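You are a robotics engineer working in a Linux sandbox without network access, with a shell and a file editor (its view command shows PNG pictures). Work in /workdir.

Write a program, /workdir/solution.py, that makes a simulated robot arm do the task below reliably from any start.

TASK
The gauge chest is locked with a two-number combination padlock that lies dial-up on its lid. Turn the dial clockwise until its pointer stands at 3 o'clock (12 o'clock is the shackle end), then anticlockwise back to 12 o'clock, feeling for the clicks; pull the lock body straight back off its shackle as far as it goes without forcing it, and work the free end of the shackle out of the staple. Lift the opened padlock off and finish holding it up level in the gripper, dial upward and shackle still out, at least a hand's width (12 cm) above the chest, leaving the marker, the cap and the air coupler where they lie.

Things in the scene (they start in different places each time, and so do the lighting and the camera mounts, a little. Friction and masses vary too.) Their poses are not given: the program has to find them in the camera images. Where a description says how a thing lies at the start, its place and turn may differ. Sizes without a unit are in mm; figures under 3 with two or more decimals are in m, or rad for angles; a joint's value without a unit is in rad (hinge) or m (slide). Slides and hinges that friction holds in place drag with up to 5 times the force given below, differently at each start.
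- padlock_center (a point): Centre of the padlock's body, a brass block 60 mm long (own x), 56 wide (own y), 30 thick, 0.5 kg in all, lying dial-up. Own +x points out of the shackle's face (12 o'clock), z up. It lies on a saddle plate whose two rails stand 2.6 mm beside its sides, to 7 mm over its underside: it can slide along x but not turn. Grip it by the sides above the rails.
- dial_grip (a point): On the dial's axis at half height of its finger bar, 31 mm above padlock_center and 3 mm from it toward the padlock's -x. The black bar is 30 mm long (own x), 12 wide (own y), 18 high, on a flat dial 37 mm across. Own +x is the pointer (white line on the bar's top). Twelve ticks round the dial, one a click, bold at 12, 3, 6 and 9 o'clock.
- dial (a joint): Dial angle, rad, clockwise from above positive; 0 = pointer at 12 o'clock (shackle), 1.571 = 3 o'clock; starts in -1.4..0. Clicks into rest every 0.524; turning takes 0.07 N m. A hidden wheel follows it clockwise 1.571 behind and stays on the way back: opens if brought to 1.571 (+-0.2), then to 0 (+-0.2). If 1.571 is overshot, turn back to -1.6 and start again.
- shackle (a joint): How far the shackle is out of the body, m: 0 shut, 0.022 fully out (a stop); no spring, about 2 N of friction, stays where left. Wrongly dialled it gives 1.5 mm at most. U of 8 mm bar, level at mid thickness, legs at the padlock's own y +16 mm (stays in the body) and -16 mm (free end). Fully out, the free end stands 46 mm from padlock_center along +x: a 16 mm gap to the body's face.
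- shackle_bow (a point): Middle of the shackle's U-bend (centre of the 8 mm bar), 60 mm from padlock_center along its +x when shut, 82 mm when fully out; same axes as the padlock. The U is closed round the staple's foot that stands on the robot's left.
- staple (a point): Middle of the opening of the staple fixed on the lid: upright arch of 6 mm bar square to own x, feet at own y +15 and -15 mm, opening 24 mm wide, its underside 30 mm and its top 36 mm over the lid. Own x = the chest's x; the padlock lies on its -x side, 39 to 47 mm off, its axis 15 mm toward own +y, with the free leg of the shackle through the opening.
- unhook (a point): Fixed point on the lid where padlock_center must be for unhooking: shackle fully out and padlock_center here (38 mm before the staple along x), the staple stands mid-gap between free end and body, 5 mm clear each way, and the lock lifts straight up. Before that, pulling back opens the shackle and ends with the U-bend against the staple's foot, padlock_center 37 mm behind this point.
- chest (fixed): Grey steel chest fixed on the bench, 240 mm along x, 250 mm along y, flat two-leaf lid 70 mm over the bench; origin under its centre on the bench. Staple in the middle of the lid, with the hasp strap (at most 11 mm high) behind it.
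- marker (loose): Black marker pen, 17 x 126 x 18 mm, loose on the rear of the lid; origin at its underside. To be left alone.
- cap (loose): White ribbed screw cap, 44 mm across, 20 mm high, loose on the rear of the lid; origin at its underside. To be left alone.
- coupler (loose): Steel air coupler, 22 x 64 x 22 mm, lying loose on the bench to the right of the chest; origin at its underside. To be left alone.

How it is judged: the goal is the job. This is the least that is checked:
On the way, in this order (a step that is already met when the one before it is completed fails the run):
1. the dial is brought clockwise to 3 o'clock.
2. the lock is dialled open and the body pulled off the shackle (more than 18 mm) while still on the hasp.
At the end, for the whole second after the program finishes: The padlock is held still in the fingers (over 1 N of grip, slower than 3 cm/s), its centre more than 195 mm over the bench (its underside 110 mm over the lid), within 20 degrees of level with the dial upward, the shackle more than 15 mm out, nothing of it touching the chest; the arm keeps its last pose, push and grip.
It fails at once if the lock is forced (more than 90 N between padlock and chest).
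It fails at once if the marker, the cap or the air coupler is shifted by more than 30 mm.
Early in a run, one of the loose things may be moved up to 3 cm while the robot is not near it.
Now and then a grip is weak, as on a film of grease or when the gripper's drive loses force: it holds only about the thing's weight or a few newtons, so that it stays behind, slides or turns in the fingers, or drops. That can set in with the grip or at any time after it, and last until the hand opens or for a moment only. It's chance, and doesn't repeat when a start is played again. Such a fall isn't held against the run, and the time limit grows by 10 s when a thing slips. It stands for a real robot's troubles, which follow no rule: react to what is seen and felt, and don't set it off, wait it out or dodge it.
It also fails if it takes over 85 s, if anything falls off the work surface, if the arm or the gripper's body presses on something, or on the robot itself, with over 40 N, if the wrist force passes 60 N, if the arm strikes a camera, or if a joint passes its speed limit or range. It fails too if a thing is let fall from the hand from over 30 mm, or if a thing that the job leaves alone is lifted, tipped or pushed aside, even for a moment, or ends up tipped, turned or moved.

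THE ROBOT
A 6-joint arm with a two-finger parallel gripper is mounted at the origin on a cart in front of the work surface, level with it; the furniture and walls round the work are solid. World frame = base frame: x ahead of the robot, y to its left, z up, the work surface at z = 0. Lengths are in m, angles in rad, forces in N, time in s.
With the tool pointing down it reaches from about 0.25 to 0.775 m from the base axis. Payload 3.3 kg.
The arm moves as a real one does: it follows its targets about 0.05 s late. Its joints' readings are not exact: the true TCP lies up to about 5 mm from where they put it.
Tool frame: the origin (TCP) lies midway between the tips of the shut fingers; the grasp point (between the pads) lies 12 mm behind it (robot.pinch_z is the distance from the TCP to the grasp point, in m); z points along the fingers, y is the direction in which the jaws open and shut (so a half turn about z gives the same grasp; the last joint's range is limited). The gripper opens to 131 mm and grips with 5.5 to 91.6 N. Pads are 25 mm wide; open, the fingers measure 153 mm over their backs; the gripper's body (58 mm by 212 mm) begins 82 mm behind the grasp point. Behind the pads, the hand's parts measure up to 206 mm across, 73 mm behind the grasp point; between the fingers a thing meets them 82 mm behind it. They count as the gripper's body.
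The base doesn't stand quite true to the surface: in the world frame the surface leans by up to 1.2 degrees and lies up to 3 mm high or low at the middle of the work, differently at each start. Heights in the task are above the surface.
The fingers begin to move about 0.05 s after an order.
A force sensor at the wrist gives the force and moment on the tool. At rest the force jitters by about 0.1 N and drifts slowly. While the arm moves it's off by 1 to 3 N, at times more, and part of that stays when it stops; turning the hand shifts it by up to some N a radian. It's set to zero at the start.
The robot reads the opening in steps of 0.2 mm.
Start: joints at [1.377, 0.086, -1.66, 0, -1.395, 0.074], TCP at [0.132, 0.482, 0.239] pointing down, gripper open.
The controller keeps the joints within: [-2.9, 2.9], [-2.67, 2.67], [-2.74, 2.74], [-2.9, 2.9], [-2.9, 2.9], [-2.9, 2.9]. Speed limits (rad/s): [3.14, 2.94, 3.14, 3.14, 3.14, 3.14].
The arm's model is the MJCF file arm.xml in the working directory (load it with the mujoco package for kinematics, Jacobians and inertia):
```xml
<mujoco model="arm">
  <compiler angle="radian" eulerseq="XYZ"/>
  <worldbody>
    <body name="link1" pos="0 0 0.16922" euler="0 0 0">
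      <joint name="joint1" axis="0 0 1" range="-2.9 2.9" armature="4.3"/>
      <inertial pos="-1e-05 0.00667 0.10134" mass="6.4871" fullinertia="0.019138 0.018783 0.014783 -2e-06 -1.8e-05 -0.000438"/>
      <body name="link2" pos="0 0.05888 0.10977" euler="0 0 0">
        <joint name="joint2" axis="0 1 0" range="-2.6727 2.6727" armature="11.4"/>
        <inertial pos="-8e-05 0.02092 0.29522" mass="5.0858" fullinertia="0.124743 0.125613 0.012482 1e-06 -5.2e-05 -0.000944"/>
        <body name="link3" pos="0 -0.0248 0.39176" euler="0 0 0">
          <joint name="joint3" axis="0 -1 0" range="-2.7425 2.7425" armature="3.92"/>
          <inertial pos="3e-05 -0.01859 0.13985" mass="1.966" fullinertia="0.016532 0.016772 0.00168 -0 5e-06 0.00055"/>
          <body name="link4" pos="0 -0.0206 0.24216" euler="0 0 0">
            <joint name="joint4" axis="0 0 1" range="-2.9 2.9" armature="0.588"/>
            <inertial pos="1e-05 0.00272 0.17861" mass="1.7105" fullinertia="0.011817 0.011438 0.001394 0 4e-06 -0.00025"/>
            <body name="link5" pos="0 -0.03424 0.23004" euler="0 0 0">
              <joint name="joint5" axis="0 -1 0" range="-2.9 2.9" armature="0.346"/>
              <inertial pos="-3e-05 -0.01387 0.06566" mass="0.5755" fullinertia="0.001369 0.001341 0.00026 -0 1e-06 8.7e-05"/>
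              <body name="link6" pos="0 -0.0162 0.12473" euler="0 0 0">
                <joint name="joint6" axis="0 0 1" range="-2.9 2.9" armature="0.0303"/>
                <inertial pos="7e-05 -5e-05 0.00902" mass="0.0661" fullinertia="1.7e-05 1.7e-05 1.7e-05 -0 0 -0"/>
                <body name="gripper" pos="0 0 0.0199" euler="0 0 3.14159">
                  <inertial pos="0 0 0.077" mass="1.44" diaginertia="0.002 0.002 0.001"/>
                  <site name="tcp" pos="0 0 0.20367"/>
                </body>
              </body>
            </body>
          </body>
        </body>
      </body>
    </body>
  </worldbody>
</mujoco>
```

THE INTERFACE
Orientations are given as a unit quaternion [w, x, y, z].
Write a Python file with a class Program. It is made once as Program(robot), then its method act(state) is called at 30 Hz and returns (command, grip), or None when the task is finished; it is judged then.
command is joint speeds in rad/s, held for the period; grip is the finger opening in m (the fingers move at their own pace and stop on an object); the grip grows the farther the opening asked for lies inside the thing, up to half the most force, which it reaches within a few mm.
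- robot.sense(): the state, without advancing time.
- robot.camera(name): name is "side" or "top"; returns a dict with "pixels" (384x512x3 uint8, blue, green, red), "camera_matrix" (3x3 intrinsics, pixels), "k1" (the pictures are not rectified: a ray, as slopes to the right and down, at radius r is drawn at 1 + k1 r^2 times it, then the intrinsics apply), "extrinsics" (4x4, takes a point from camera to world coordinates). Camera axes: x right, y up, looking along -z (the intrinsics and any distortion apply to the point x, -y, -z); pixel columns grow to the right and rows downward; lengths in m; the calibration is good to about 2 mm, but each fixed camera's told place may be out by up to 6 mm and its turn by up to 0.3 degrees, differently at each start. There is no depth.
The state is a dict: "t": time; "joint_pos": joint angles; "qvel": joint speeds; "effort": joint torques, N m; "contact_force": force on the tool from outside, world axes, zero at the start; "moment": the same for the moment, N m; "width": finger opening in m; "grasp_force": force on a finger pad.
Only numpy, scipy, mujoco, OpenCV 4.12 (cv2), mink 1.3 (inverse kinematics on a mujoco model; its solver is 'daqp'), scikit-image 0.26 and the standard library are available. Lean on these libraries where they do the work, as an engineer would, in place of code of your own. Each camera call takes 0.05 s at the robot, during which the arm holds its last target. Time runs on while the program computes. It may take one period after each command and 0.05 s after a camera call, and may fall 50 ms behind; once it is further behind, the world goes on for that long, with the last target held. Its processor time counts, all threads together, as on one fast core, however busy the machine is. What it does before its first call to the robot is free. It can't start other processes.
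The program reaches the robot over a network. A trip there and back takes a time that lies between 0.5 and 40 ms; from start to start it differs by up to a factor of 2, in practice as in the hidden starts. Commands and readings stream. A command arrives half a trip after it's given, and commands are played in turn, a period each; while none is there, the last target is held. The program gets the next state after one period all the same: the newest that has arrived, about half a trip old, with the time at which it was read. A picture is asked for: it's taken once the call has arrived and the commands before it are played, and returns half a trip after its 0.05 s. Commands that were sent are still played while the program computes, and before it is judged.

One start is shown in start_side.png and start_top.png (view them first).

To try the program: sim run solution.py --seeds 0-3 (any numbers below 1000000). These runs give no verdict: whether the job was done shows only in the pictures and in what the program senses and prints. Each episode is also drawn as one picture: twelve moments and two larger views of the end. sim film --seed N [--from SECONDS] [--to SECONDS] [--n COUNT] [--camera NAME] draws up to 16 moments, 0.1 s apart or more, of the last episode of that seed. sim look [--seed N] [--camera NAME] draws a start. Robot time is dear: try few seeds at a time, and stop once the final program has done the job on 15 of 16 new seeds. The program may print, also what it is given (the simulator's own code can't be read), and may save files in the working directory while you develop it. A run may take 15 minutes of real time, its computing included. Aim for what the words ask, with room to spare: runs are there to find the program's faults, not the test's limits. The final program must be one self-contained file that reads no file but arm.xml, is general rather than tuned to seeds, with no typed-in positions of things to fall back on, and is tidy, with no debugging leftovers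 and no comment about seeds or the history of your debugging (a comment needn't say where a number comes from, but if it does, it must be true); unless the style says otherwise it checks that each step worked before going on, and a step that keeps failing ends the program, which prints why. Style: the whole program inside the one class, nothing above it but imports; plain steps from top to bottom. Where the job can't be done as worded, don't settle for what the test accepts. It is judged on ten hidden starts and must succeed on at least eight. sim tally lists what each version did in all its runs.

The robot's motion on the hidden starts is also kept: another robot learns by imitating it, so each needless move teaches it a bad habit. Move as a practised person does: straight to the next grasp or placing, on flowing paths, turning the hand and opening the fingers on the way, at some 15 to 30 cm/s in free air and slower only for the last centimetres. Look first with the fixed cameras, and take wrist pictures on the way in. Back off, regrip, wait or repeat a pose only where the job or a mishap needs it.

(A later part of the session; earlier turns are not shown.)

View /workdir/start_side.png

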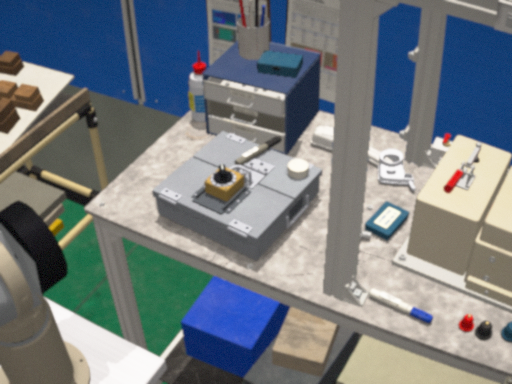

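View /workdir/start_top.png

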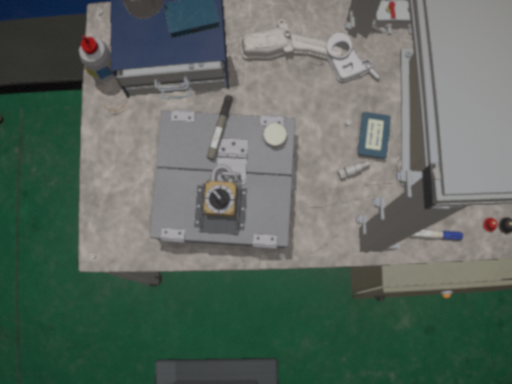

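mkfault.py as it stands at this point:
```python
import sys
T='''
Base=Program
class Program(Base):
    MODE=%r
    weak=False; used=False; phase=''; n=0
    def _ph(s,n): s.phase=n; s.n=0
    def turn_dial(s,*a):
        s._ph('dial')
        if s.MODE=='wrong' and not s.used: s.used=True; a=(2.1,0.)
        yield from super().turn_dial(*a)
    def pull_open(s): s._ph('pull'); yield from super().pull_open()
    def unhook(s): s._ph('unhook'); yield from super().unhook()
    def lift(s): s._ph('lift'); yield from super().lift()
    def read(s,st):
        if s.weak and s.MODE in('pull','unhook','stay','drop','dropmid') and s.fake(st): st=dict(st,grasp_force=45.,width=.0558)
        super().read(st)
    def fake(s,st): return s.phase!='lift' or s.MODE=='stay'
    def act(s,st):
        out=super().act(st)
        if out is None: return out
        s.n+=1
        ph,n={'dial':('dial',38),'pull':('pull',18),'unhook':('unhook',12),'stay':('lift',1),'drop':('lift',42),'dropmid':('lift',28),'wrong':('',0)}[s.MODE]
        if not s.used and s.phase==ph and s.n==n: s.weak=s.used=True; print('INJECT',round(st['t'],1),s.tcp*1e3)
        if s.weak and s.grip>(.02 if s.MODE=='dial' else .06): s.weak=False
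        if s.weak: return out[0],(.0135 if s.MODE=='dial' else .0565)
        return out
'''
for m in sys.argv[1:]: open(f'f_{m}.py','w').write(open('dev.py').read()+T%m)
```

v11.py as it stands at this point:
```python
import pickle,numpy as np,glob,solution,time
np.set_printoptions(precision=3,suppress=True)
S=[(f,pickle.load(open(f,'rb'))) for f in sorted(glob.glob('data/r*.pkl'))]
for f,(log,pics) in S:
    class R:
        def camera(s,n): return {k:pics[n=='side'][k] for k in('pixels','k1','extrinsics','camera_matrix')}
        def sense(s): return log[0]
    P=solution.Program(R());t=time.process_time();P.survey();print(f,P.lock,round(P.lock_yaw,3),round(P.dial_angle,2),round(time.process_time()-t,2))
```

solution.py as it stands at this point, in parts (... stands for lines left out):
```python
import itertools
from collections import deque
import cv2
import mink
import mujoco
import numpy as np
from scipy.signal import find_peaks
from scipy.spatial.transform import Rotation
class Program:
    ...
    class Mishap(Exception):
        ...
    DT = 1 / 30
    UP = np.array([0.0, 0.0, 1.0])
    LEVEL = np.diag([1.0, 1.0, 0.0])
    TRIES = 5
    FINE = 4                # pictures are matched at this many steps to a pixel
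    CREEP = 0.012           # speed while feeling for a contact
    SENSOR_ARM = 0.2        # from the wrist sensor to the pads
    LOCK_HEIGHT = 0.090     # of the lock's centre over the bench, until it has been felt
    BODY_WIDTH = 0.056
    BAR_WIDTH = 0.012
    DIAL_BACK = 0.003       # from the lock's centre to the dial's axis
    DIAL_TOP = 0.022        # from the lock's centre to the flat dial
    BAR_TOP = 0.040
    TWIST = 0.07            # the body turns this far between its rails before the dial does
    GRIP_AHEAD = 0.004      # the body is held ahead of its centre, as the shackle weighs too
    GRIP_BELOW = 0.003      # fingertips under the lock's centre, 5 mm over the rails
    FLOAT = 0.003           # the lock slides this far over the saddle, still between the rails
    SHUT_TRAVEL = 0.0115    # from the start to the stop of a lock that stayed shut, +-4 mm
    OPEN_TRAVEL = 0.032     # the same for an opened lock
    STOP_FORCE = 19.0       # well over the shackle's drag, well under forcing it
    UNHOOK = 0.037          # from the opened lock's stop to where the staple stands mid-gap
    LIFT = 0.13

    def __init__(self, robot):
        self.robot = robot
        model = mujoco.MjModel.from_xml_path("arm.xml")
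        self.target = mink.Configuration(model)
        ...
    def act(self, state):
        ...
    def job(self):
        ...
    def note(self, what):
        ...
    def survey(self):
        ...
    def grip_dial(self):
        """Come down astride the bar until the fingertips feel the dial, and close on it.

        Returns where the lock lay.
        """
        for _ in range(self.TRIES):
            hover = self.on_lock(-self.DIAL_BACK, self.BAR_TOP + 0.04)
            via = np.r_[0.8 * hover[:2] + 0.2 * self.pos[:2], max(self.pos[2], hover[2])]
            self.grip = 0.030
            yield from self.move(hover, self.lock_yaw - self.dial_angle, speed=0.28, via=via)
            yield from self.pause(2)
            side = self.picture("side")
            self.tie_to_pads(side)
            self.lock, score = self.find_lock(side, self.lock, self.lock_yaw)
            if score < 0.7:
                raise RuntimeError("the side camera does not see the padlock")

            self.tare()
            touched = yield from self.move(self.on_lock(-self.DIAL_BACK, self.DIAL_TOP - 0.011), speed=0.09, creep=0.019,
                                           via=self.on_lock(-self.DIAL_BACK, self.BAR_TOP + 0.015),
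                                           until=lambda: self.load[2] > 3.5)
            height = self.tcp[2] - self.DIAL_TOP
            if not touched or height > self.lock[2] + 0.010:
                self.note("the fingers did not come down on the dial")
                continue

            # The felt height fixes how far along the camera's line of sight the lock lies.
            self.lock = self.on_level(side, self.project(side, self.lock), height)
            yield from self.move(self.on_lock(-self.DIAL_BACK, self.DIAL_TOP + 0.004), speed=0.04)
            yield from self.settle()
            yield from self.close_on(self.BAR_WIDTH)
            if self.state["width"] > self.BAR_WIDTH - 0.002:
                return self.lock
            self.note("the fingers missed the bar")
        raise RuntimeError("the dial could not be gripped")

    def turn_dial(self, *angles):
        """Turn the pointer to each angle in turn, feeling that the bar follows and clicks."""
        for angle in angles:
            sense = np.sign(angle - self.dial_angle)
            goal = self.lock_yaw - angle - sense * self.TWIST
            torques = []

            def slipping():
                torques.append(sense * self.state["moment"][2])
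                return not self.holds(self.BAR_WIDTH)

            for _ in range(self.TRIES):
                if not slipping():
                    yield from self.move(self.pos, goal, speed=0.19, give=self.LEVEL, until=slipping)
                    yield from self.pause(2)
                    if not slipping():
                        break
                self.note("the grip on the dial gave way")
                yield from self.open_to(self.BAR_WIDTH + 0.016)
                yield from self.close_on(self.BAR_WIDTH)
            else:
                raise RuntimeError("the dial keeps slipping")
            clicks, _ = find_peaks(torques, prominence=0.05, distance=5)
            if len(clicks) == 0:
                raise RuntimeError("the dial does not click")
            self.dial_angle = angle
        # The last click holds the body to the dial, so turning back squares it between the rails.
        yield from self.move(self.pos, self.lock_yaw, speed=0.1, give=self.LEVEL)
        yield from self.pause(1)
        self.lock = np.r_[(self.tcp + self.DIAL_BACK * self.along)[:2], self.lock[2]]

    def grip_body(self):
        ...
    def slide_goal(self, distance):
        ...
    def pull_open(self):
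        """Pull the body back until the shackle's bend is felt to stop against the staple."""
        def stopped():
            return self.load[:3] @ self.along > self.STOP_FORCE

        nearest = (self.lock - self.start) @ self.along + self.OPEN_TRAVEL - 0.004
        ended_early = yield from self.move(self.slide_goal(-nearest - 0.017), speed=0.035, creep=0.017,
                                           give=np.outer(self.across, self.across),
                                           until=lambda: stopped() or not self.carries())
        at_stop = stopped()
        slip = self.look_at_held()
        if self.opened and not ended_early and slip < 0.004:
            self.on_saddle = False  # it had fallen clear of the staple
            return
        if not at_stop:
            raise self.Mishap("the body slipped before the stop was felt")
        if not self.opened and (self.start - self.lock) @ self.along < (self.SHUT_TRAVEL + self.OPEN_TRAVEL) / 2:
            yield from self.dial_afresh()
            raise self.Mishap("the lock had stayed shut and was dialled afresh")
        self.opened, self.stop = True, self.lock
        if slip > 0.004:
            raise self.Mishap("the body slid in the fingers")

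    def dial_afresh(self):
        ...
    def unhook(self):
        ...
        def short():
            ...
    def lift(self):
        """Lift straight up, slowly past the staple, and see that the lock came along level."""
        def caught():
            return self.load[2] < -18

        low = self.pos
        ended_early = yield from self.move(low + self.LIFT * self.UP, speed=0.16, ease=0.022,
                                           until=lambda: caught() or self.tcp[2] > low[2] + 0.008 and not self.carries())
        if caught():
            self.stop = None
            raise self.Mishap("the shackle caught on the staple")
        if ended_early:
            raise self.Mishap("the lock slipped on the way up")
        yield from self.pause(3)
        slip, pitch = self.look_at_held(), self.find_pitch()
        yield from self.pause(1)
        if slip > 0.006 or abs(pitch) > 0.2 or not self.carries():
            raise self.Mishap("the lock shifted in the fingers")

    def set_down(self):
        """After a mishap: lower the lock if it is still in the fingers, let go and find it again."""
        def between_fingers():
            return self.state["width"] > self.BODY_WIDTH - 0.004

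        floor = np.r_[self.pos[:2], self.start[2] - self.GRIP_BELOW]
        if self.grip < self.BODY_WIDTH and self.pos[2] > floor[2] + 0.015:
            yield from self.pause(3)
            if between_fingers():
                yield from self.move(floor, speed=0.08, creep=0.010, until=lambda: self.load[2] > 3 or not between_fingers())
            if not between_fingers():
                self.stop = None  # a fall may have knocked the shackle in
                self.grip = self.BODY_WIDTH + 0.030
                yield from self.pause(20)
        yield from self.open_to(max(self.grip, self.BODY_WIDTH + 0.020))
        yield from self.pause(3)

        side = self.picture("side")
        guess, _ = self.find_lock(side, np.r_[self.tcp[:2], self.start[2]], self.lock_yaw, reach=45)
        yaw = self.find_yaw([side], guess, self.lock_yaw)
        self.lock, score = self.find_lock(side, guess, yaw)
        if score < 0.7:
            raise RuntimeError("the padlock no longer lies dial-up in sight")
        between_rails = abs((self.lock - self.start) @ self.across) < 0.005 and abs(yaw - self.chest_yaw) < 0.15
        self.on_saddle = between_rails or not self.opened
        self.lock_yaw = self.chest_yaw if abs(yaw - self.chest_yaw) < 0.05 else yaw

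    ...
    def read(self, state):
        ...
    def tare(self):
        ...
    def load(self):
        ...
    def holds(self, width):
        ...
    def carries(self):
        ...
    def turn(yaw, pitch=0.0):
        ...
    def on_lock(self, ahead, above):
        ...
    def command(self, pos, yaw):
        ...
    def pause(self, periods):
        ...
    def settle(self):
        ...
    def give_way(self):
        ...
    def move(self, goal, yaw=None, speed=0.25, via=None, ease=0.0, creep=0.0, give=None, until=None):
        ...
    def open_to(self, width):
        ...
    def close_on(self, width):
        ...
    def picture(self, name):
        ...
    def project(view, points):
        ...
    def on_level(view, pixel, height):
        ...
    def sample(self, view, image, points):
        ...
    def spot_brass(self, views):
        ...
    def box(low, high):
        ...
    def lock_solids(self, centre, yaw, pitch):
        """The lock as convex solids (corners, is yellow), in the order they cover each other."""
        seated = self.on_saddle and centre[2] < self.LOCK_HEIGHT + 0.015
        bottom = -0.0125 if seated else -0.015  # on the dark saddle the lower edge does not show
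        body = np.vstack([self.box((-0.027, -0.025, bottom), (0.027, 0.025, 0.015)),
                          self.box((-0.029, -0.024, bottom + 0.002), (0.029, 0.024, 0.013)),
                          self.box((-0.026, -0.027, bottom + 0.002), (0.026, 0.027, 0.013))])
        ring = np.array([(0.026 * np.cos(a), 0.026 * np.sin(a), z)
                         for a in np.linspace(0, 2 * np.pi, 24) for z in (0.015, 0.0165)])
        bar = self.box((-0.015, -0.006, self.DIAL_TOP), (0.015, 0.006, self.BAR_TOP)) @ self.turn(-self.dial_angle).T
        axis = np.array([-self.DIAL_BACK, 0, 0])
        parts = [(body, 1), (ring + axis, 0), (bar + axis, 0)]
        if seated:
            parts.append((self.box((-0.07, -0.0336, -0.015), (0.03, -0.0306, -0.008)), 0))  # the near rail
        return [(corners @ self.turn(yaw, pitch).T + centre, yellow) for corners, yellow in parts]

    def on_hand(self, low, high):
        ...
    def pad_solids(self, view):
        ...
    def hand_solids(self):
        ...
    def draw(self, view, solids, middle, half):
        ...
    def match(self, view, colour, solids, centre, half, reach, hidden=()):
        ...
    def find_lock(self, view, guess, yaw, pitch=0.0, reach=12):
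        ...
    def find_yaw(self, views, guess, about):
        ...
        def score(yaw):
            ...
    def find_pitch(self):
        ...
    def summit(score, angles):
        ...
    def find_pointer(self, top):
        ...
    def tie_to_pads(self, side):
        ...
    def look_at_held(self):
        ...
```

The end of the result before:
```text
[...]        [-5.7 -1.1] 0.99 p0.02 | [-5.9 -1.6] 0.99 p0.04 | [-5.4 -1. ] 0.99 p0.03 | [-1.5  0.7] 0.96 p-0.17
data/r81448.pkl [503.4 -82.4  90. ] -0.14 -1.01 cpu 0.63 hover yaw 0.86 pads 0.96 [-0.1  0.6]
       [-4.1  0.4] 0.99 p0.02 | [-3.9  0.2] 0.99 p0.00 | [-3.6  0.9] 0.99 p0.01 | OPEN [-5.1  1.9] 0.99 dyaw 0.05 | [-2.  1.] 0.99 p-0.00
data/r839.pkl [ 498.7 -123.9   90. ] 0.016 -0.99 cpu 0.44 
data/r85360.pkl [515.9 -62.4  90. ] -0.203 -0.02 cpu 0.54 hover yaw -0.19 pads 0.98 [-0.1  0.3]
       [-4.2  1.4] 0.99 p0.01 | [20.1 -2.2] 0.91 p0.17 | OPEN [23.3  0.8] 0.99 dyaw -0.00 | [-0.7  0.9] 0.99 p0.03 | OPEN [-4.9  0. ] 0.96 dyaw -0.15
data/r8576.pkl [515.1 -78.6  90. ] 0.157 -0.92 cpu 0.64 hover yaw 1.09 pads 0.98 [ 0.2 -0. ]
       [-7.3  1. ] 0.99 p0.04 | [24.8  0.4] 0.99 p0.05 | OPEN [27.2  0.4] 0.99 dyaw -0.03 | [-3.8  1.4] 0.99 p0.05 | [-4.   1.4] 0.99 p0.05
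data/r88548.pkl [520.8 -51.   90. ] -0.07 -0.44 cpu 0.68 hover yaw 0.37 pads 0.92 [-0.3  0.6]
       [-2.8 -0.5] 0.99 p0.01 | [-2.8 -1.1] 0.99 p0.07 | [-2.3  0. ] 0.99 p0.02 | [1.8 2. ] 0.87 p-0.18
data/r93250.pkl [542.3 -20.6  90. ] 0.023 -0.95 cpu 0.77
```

```bash
cd /workdir; cp solution.py t.bak; for b in 0.0125 0.0105; do sed "s/if seated else -0.015 /if seated else -$b /" t.bak > solution.py; echo $b; python v15.py | grep -A1 -E "18536|4644|73845|77268|88548" | grep '|' | awk -F'|' '{print $3,"->",$4}'; done
```

```text
0.0125
 [-3.9  0.8] 0.99 p0.05  ->  [-2.5  0.3] 0.98 p-0.06
 [-5.5 -0.7] 0.99 p0.03  ->  [-3.8 -0.4] 0.98 p-0.02
 [-5.4 -0.4] 0.99 p0.02  ->  [-4.  -0.8] 0.99 p-0.09
 [-5.4 -1. ] 0.99 p0.03  ->  [-3.3 -0.6] 0.98 p-0.10
 [-2.3  0. ] 0.99 p0.02  ->  [-0.4  0.5] 0.89 p-0.10
0.0105
 [-3.9  0.8] 0.99 p0.05  ->  [-3.7 -0.6] 0.99 p-0.00
 [-5.5 -0.7] 0.99 p0.03  ->  [-5.  -0.9] 0.98 p0.01
 [-5.4 -0.4] 0.99 p0.02  ->  [-5.2 -2. ] 0.99 p-0.04
 [-5.4 -1. ] 0.99 p0.03  ->  [-4.8 -1.6] 0.99 p-0.06
 [-2.3  0. ] 0.99 p0.02  ->  [-1.9 -0.8] 0.90 p-0.02
```

```bash
cd /workdir; python - <<'E'
s=open('t.bak').read()
def rep(a,b):
    global s
    assert s.count(a)==1,a
    s=s.replace(a,b)
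i=s.index("        seated = self.on");j=s.index("        ring = ")
s=s[:i]+'''        body = np.vstack([self.box((-0.027, -0.025, -0.012), (0.027, 0.025, 0.015)),
                          self.box((-0.029, -0.024, -0.010), (0.029, 0.024, 0.013)),
                          self.box((-0.026, -0.027, -0.010), (0.026, 0.027, 0.013))])
'''+s[j:]
rep("        if seated:\n","        if self.on_saddle and centre[2] < self.LOCK_HEIGHT + 0.015:\n")
rep("abs(pitch) > 0.2 ","abs(pitch) > 0.22 ")
open('solution.py','w').write(s)
s=open('mkfault.py').read()
s=s.replace("        if s.weak: return out[0]","        if s.weak and s.MODE[:4]=='drop':\n            s.k=getattr(s,'k',0)+1; s.weak=s.k<5\n        if s.weak: return out[0]").replace("'drop':('lift',42)","'drop':('lift',40)")
open('mkfault.py','w').write(s)
E
python mkfault.py dial pull unhook stay drop dropmid wrong
sim run f_pull.py --seeds 8; sim run f_unhook.py --seeds 9; sim run f_drop.py --seeds 11-13; sim run f_dropmid.py --seeds 14-15
```

```text
seed 8: ran (20.22 s, 0.23 s of it while the program computed)
  peaks (forces smoothed over 0.04 s; joint_speed as a share of its limit): {'wrist_N': 23.41, 'joint_speed': 0.51}
  printed:
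    survey [515.9 -62.5  90. ] -0.203 -0.021
    pads 0.976 [2.3 3.4]
    clicks [ 8 18 28] [11.  6. 10.]
    clicks [19 29] [8. 8.]
    dialled [520.6 -60.7  89.4] [ 0.  -0.2  0. ]
     look 11.8 0.99 slip 1.4 held [-5.3  1.1  2.6] from start [-2.5  0.7  1.1] F [-0.  -0.3 -5.2]
    INJECT 12.4 [510.5 -60.7  90.4]
     look 12.7 0.989 slip 4.8 held [-1.3 -1.5  2.6] from start [-19.7  -2.6   3.8] F [ 0.3 -2.  -0. ]
    At 12.7 s the body slipped before the stop was felt.
     refound 0.99 [-17.    0.2   0. ] 0.0 True
     look 14.5 0.988 slip 1.2 held [-4.4  1.1  2.9] from start [-16.7   1.5   1.2] F [-0.   0.3 -5.3]
     look 16.2 0.988 slip 0.6 held [-4.8  0.6  2.9] from start [-36.4   0.2   4.2] F [ 19.7  -0.6 -13.2]
     look 17.2 0.988 slip 1.0 held [-4.1  1.3  2.9] from start [2.  0.7 3. ] F [-0.3  0.3 -5.2]
     look 18.9 0.982 slip 1.9 held [-2.2  1.4  2.9] from start [  4.2   0.8 134.8] F [-0.3  0.4 -5.2]
     pitch -0.034
    Holding the opened padlock up at 18.9 s.
    /workdir/data/r85360.pkl
seed 8 drawn, picture: /workdir/pics/film_27_8.png
1 run
seed 9: ran (20.8 s, 0.21 s of it while the program computed)
  peaks (forces smoothed over 0.04 s; joint_speed as a share of its limit): {'wrist_N': 25.78, 'joint_speed': 0.54}
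  printed:
    survey [542.3 -20.6  90. ] 0.023 -0.945
    pads 0.948 [-5.2  3.1]
    clicks [ 7 17 27 37 47] [46. 41. 42. 43. 49.]
    clicks [10 20 30] [44. 43. 47.]
    dialled [538.1 -22.8  88.6] [-0.5 -0.4  0. ]
     look 12.2 0.988 slip 1.6 held [-5.9  0.4  2.6] from start [-4.   0.1  1.1] F [-0.  -0.1 -6.7]
     look 14.3 0.989 slip 0.5 held [-5.8 -0.   2.6] from start [-35.1  -0.4   4.8] F [ 20.6   1.4 -15.8]
    INJECT 14.6 [515.4 -23.7  90.2]
     look 15.0 0.986 slip 15.4 held [-21.1  -1.9   2.6] from start [-24.7  -2.2   3.2] F [-0.4 -1.  -0.7]
    At 15.0 s the lock did not arrive at the gap.
     refound 0.984 [-21.2   0.1  -0. ] 0.0 True
     look 17.1 0.99 slip 0.4 held [-4.3  0.6  2.4] from start [-22.2   0.5   0.8] F [-0.2 -0.2 -6.6]
     look 17.8 0.986 slip 2.4 held [-6.4 -0.7  2.4] from start [ 0.3 -0.6  2.9] F [-0.1 -0.1 -6. ]
     look 19.5 0.984 slip 0.8 held [-5.8 -1.3  2.4] from start [  1.3  -1.9 134.3] F [ 0.1  0.1 -6.4]
     pitch -0.038
    Holding the opened padlock up at 19.5 s.
    /workdir/data/r93250.pkl
seed 9 drawn, picture: /workdir/pics/film_28_9.png
1 run
seed 11: ran (18.38 s, 0.21 s of it while the program computed)
  peaks (forces smoothed over 0.04 s; joint_speed as a share of its limit): {'wrist_N': 24.04, 'joint_speed': 0.51}
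  printed:
    survey [ 525.6 -119.3   90. ] -0.096 -0.028
    pads 0.976 [-2.7 -1.8]
    clicks [ 8 18 28] [20. 13. 18.]
    clicks [ 4 19 29] [ 8. 11. 13.]
    dialled [ 537.4 -120.2   87.1] [0.2 0.1 0. ]
     look 11.9 0.99 slip 1.6 held [-5.6 -0.9  2.6] from start [-2.6 -0.7  1.2] F [-0.  -0.1 -5.5]
     look 13.6 0.985 slip 0.3 held [-5.4 -1.   2.6] from start [-30.8  -0.    3.6] F [ 20.4  -0.7 -14. ]
     look 14.6 0.989 slip 0.3 held [-5.1 -1.   2.6] from start [ 7.1 -0.2  2.6] F [-0.1 -0.2 -5.2]
    INJECT 15.9 [ 549.4 -120.5  195.4]
    At 16.0 s the lock slipped on the way up.
    Giving up at 16.9 s: the padlock no longer lies dial-up in sight.
    /workdir/data/r66952.pkl
seed 12: ran (26.39 s, 0.2 s of it while the program computed)
  peaks (forces smoothed over 0.04 s; joint_speed as a share of its limit): {'wrist_N': 23.84, 'joint_speed': 0.51}
  printed:
    survey [505.2  57.8  90. ] 0.013 -0.543
    pads 0.915 [-4.9  1.4]
    clicks [ 7 17 26 36 49] [17. 19.  8. 14. 17.]
    clicks [ 7 18 29] [19. 11. 14.]
    dialled [505.3  51.9  88.3] [0.2 4.5 0. ]
     look 11.6 0.994 slip 2.8 held [-4.1 -2.9  2.6] from start [-1.1  1.5  1.2] F [-0.1  0.1 -5.6]
     look 13.5 0.991 slip 0.4 held [-3.8 -3.2  2.6] from start [-32.4  -0.1   5.2] F [ 20.   -0.3 -12.8]
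     look 14.6 0.993 slip 0.8 held [-3.2 -2.6  2.6] from start [5.8 0.7 2.7] F [-0.5 -0.1 -6.1]
    INJECT 15.9 [513.9  55.3 196.4]
    At 15.9 s the lock slipped on the way up.
     refound 0.989 [7.6 2.5 0. ] 0.0 True
     look 20.2 0.994 slip 2.6 held [-5.4 -2.4  2.7] from start [ 4.8 -0.3  1.2] F [ 0.1 -0.1 -6.5]
     look 22.3 0.992 slip 0.9 held [-5.2 -3.3  2.7] from start [-32.2  -0.4   4.6] F [ 19.5  -0.7 -13.5]
     look 23.4 0.993 slip 1.1 held [-4.5 -2.5  2.7] from start [6.1 0.7 2.8] F [-0.3 -0.1 -6.3]
     look 25.1 0.943 slip 1.7 held [-4.1 -0.8  2.7] from start [  6.7   2.6 134.5] F [-0.1  0.1 -6.7]
     pitch -0.084
    Holding the opened padlock up at 25.1 s.
    /workdir/data/r62819.pkl
seed 13: ran (26.54 s, 0.46 s of it while the program computed)
  peaks (forces smoothed over 0.04 s; joint_speed as a share of its limit): {'wrist_N': 24.89, 'joint_speed': 0.54}
  printed:
    survey [ 556.1 -149.    90. ] 0.131 -0.463
    pads 0.928 [-1.9  2.9]
    clicks [ 8 18 28 38] [50. 49. 53. 54.]
    clicks [11 20 30] [69. 40. 41.]
    dialled [ 554.7 -151.8   89.8] [-0.1 -0.4  0. ]
     look 12.5 0.991 slip 1.3 held [-5.6  0.6  2.6] from start [-3.2  0.7  1.1] F [-0.2  0.  -5.7]
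     look 14.1 0.988 slip 0.5 held [-6.   0.5  2.6] from start [-30.7   0.2   3.5] F [ 20.    0.4 -14.6]
     look 15.1 0.989 slip 0.5 held [-5.5  0.6  2.6] from start [7.4 0.1 2.7] F [-0.3  0.1 -5.6]
    INJECT 16.4 [ 567.4 -150.5  198.2]
    At 16.5 s the lock slipped on the way up.
     refound 0.816 [34.7 34.9  0. ] -0.54 False
    At 19.3 s the fingers did not get down beside the body.
     refound 0.87 [20.4 18.9  0. ] -1.11 False
    At 21.7 s the fingers did not get down beside the body.
     refound 0.89 [20.5 19.9 -0. ] -1.13 False
    At 23.4 s the fingers did not get down beside the body.
     refound 0.883 [20.6 19.4  0. ] -1.13 False
    At 25.0 s the fingers did not get down beside the body.
     refound 0.884 [20.6 19.4 -0. ] -1.13 False
    Giving up at 25.1 s: the padlock could not be taken off.
    /workdir/data/r16638.pkl
seed 11 drawn, picture: /workdir/pics/film_31_11.png
seed 12 drawn, picture: /workdir/pics/film_31_12.png
seed 13 drawn, picture: /workdir/pics/film_31_13.png
3 run
seed 14: ran (28.07 s, 0.25 s of it while the program computed)
  peaks (forces smoothed over 0.04 s; joint_speed as a share of its limit): {'wrist_N': 24.3, 'joint_speed': 0.52}
  printed:
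    survey [497. -14.  90.] 0.032 -0.54
    pads 0.921 [-2.   4.6]
    clicks [10 18 27 37] [55. 42. 24. 30.]
    clicks [10 19 30] [40. 30. 40.]
    dialled [507.6 -18.   88.3] [-1.2 -5.3  0. ]
     look 11.8 0.992 slip 3.1 held [-6.   3.   2.6] from start [-4.7 -1.8  1.1] F [ 0.  -0.6 -3.8]
     look 12.2 0.994 slip 3.0 held [-5.1  0.1  2.6] from start [-9.  -4.5  5. ] F [ 1.8 -0.6  0.8]
    At 12.2 s the body slipped before the stop was felt.
     refound 0.989 [-3.5 -1.3  0. ] 0.0 True
     look 14.0 0.994 slip 2.3 held [-4.4  2.6  2.8] from start [-3.   1.1  1.2] F [ 0.1 -0.2 -5.5]
     look 15.9 0.989 slip 1.3 held [-5.5  2.   2.8] from start [-35.5   0.7   4.8] F [ 19.5  -0.  -14.5]
     look 16.9 0.991 slip 1.1 held [-4.7  2.7  2.8] from start [2.9 0.9 2.9] F [ 0.1 -0.5 -5.2]
    INJECT 17.8 [513.9 -19.8 130.4]
    At 17.9 s the lock slipped on the way up.
     refound 0.987 [ 5.3 -0.9  0. ] 0.0 True
     look 21.8 0.993 slip 3.3 held [-6.3  2.7  2.7] from start [1.7 1.7 1.4] F [-0.2 -1.2 -6. ]
     look 24.0 0.989 slip 0.4 held [-6.4  2.3  2.7] from start [-35.6  -0.1   4.2] F [ 19.8  -0.6 -14.8]
     look 25.0 0.991 slip 1.0 held [-5.6  2.9  2.7] from start [2.8 0.5 2.8] F [ 0.   0.1 -5.4]
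     look 26.7 0.994 slip 0.4 held [-5.3  2.7  2.7] from start [  3.5   0.1 134.6] F [ 0.1 -0.1 -5.7]
     pitch 0.002
    Holding the opened padlock up at 26.8 s.
    /workdir/data/r63766.pkl
seed 15: ran (26.63 s, 0.18 s of it while the program computed)
  peaks (forces smoothed over 0.04 s; joint_speed as a share of its limit): {'wrist_N': 24.37, 'joint_speed': 0.53}
  printed:
    survey [ 504.6 -100.    90. ] -0.261 -0.961
    pads 0.899 [-2.5  2.9]
    clicks [ 7 17 27 37 47] [45. 38. 35. 40. 49.]
    clicks [11 20 30] [61. 26. 39.]
    dialled [ 506.9 -105.3   87.9] [1.1 3.5 0. ]
     look 12.4 0.992 slip 2.2 held [-5.4 -2.2  2.6] from start [-2.6  1.4  1.1] F [ 0.3  0.1 -6.2]
     look 14.4 0.993 slip 0.1 held [-5.3 -2.3  2.6] from start [-34.2   0.2   4.8] F [ 20.6   0.6 -14.8]
     look 15.4 0.993 slip 0.6 held [-4.9 -1.8  2.6] from start [3.8 0.6 2.7] F [ 0.2  0.  -6.3]
    INJECT 16.3 [ 514.5 -105.1  128.6]
    At 16.4 s the lock slipped on the way up.
     refound 0.983 [ 3.6 -0.7 -0. ] 0.0 True
     look 20.4 0.992 slip 1.4 held [-5.4 -1.1  2.7] from start [ 0.8 -1.8  1.3] F [ 0.2  0.3 -6.7]
     look 22.5 0.992 slip 1.5 held [-5.  -2.5  2.7] from start [-34.1  -1.1   4.4] F [ 19.8   0.1 -14.3]
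     look 23.6 0.994 slip 0.7 held [-4.6 -2.   2.7] from start [4.  0.4 2.9] F [ 0.   0.  -6.6]
     look 25.3 0.986 slip 1.3 held [-3.4 -1.8  2.7] from start [  5.4   0.9 134.6] F [-0.2  0.2 -6.8]
     pitch -0.07
    Holding the opened padlock up at 25.3 s.
    /workdir/data/r75315.pkl
seed 14 drawn, picture: /workdir/pics/film_33_14.png
seed 15 drawn, picture: /workdir/pics/film_33_15.png
2 run
```

```bash
cd /workdir; cat > v17.py <<'E'
import pickle,numpy as np,cv2,solution
P=solution.Program(None);A=[];B=[]
for f,i in ((66952,-1),(16638,6),(16638,-1)):
    p=pickle.load(open(f'data/r{f}.pkl','rb'))[1][i];c=p['hand'][:3,3].copy();c[2]=.1
    u,v=P.project(p,c).astype(int)
    A.append(cv2.resize(p['pixels'][v-50:v+40,u-53:u+53],None,fx=6,fy=6,interpolation=cv2.INTER_CUBIC))
for f in (62819,63766,75315):
  for i in (2,3):
    p=pickle.load(open(f'data/r{f}.pkl','rb'))[1][i]
    P.hand=p['hand'];P.tcp=p['hand'][:3,3];P.state={'width':p['w']}
    u,v=P.project(p,P.tcp).astype(int)
    im=cv2.resize(p['pixels'][v-36:v+36,u-27:u+26],None,fx=6,fy=6,interpolation=cv2.INTER_CUBIC)
    for c,k in P.pad_solids(p):
        if k: cv2.polylines(im,[cv2.convexHull(((P.project(p,c)-[u-27.5,v-36.5])*6).astype(np.int32))],True,(0,0,255))
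    B.append(im)
cv2.imwrite('o2.png',np.vstack([np.hstack(A),np.hstack(B)]))
a=cv2.imread('pics/film_31_11.png')[675:];b=cv2.imread('pics/film_31_13.png')[675:]
cv2.imwrite('o.png',cv2.resize(np.vstack([np.hstack([x[130:330,190:420],x[130:330,790:1020]]) for x in(a,b)]),None,fx=3,fy=3,interpolation=cv2.INTER_CUBIC))
E
python v17.py
```

View /workdir/o2.png

View /workdir/o.png

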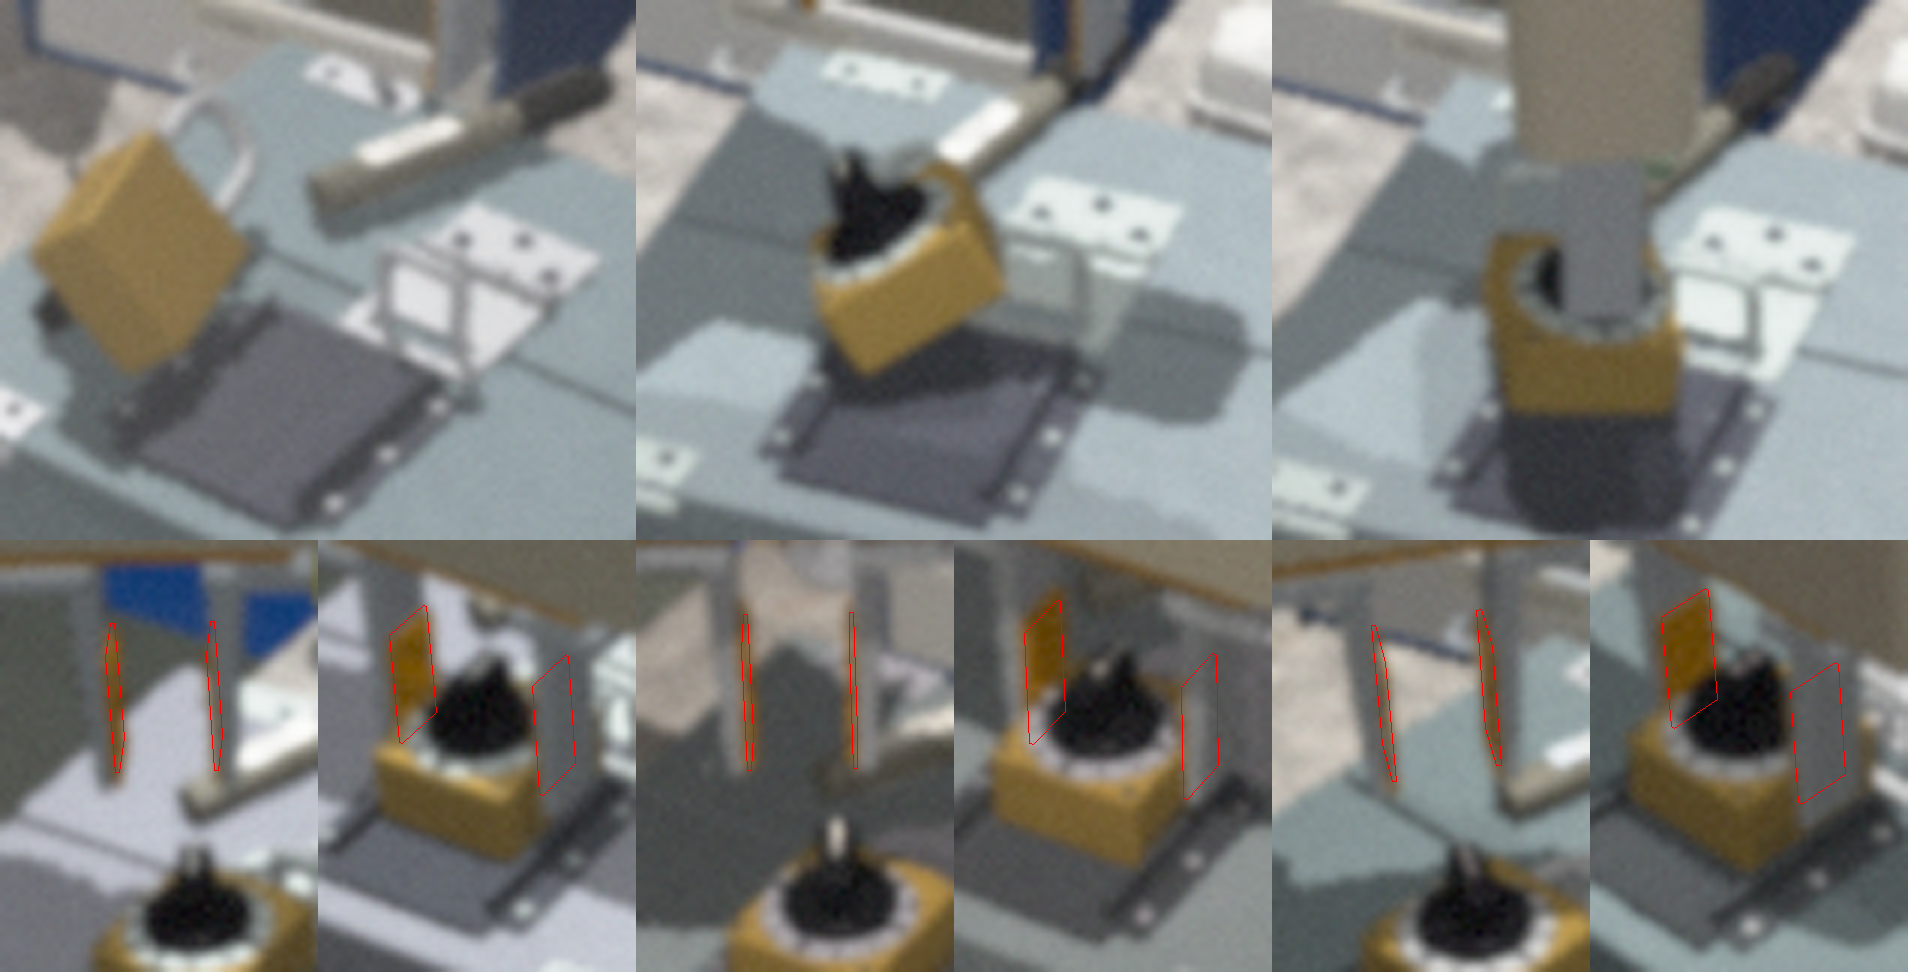

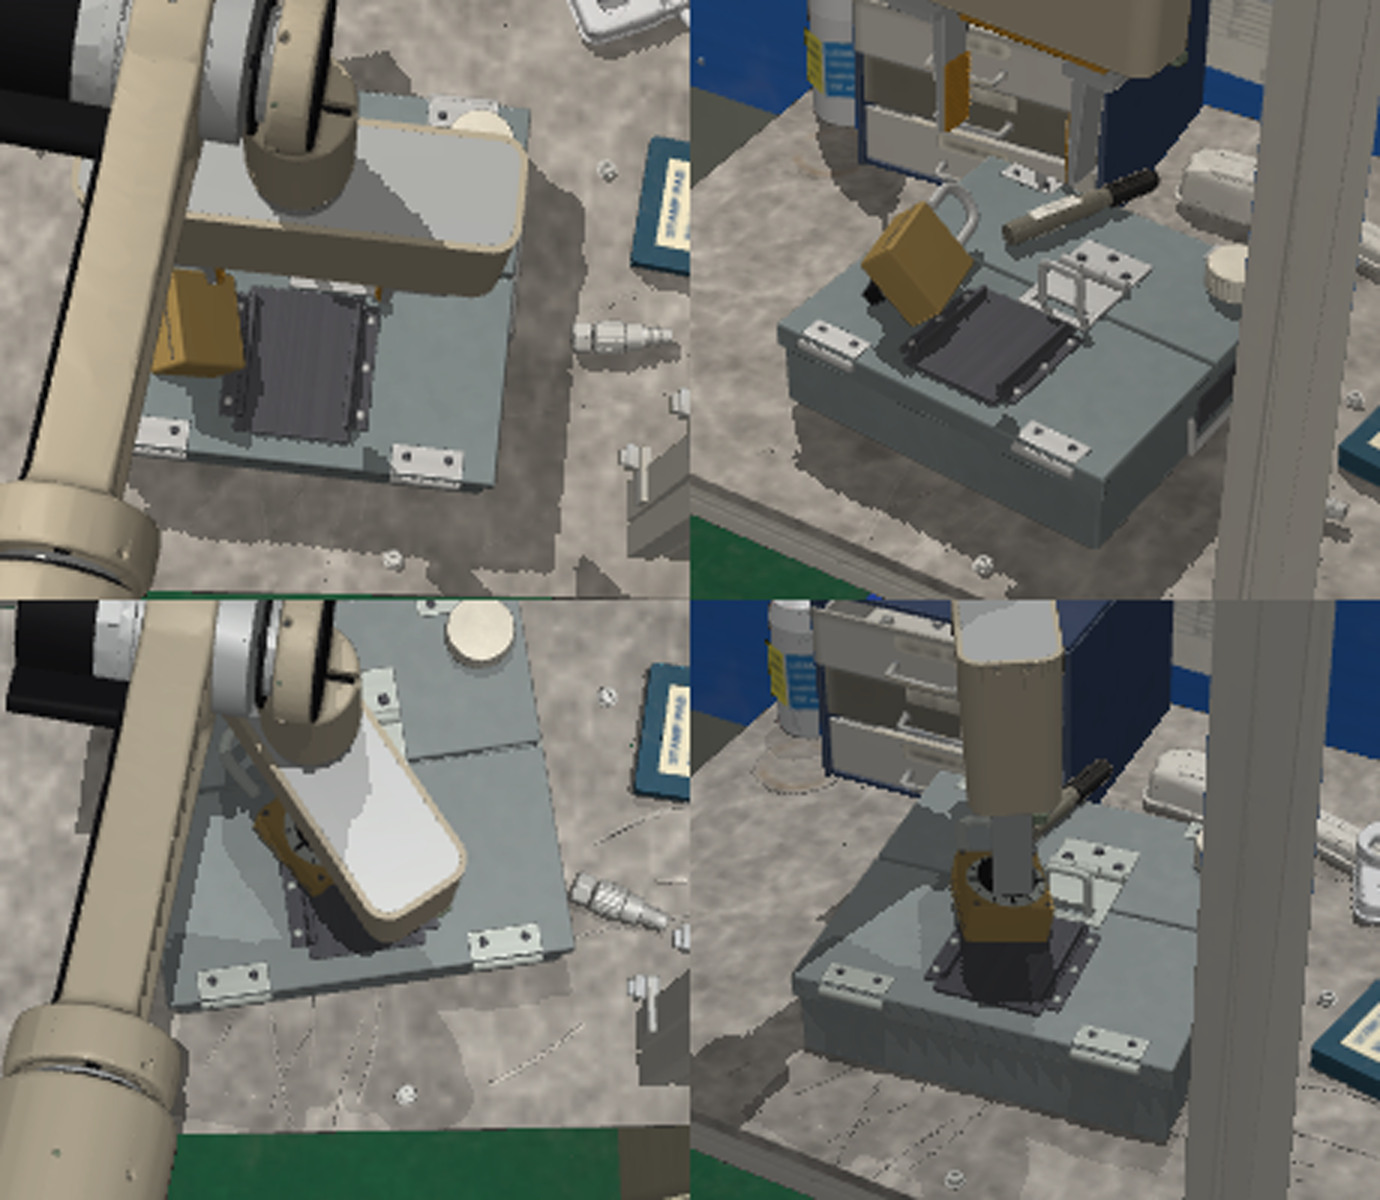

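```bash
cd /workdir; python - <<'E'
s=open('solution.py').read()
def rep(a,b):
    global s
    assert s.count(a)==1,a
    s=s.replace(a,b)
rep('''        if score < 0.7:
            raise RuntimeError("the padlock no longer lies dial-up in sight")''','''        if score < 0.88:
            raise RuntimeError("the padlock no longer lies level and dial-up in sight")''')
rep("prominence=0.05","prominence=0.035")
rep("        self.opened, self.stop = True, self.lock\n","        self.opened, self.stop = True, self.lock - self.SPRING * self.along\n")
rep("    UNHOOK = 0.037 ","    SPRING = 0.001          # what the hand gains when that pull is taken off it\n    UNHOOK = 0.037 ")
open('solution.py','w').write(s)
s=open('mkfault.py').read()
s=s.replace("'wrong':('',0)","'wrong':('',0),'light':('lift',36)").replace("(.0135 if s.MODE=='dial' else .0565)","{'dial':.0135,'light':.0556}.get(s.MODE,.0565)")
open('mkfault.py','w').write(s)
E
cat > v18.py <<'E'
import pickle,numpy as np,cv2,glob,solution
P=solution.Program(None);A=[]
for f in sorted(glob.glob('data/r*.pkl')):
    pics=pickle.load(open(f,'rb'))[1]
    if pics[-1]['hand'][2,3]<.2 or len(pics)<4: continue
    c=pics[3]['hand'][:3,3]+[.11,0,0];c[2]=.08;u,v=P.project(pics[-1],c).astype(int)
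    a,b=[p['pixels'][v-30:v+30,u-45:u+55] for p in(pics[1],pics[-1])]
    A.append(cv2.resize(np.vstack([a,np.dstack([a[...,1],b[...,1],b[...,1]])]),None,fx=3,fy=3,interpolation=cv2.INTER_CUBIC))
A+=[A[0]*0]*(-len(A)%6)
cv2.imwrite('o.png',np.vstack([np.hstack(A[i:i+6]) for i in range(0,len(A),6)]))
d=pickle.load(open('data/g0.pkl','rb'));t=dict(d['top'][0],shift=np.zeros(2))
print('post foot',[P.on_level(t,np.array(p,float),0).round(3) for p in((362,250),(362,232))],'cabinet',P.on_level(t,np.array([200,68.]),.15))
E
python v18.py; python mkfault.py light; sim run f_light.py --seeds 16
```

View /workdir/o.png

```text
post foot [array([ 0.411, -0.341,  0.   ]), array([ 0.447, -0.342,  0.   ])] cabinet [ 0.73476992 -0.03653888  0.15      ]
seed 16: ran (22.6 s, 0.23 s of it while the program computed)
  peaks (forces smoothed over 0.04 s; joint_speed as a share of its limit): {'wrist_N': 23.46, 'joint_speed': 0.51}
  printed:
    survey [479.3  41.   90. ] 0.022 -0.087
    pads 0.963 [0.2 1.1]
    clicks [ 9 19 29] [14. 12. 16.]
    clicks [ 8 18 29] [16.  8. 25.]
    dialled [486.1  44.9  91.1] [0.  0.6 0. ]
     look 11.3 0.992 slip 1.1 held [-5.5  0.   2.6] from start [-2.8  0.3  1.1] F [ 0.  -0.  -5.7]
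     look 13.3 0.989 slip 0.8 held [-5.6 -0.8  2.6] from start [-34.9  -1.3   4.8] F [ 19.6  -0.9 -13.5]
     look 14.3 0.99 slip 1.1 held [-5.   0.2  2.6] from start [2.4 0.9 2.7] F [-0.2  0.1 -5.7]
    INJECT 15.5 [493.2  45.8 178. ]
    At 15.6 s the lock slipped on the way up.
     refound 0.988 [2.1 0.8 0. ] 0.0 True
     look 19.6 0.99 slip 0.5 held [-4.6 -0.4  3.2] from start [1.5 0.3 2.2] F [ 0.1 -0.1 -5.4]
     look 21.3 0.986 slip 2.2 held [-2.9  1.1  3.2] from start [  4.1   1.9 135. ] F [-0.1  0.  -5.7]
     pitch -0.057
    Holding the opened padlock up at 21.3 s.
    /workdir/data/r78518.pkl
seed 16 drawn, picture: /workdir/pics/film_34_16.png
1 run
```

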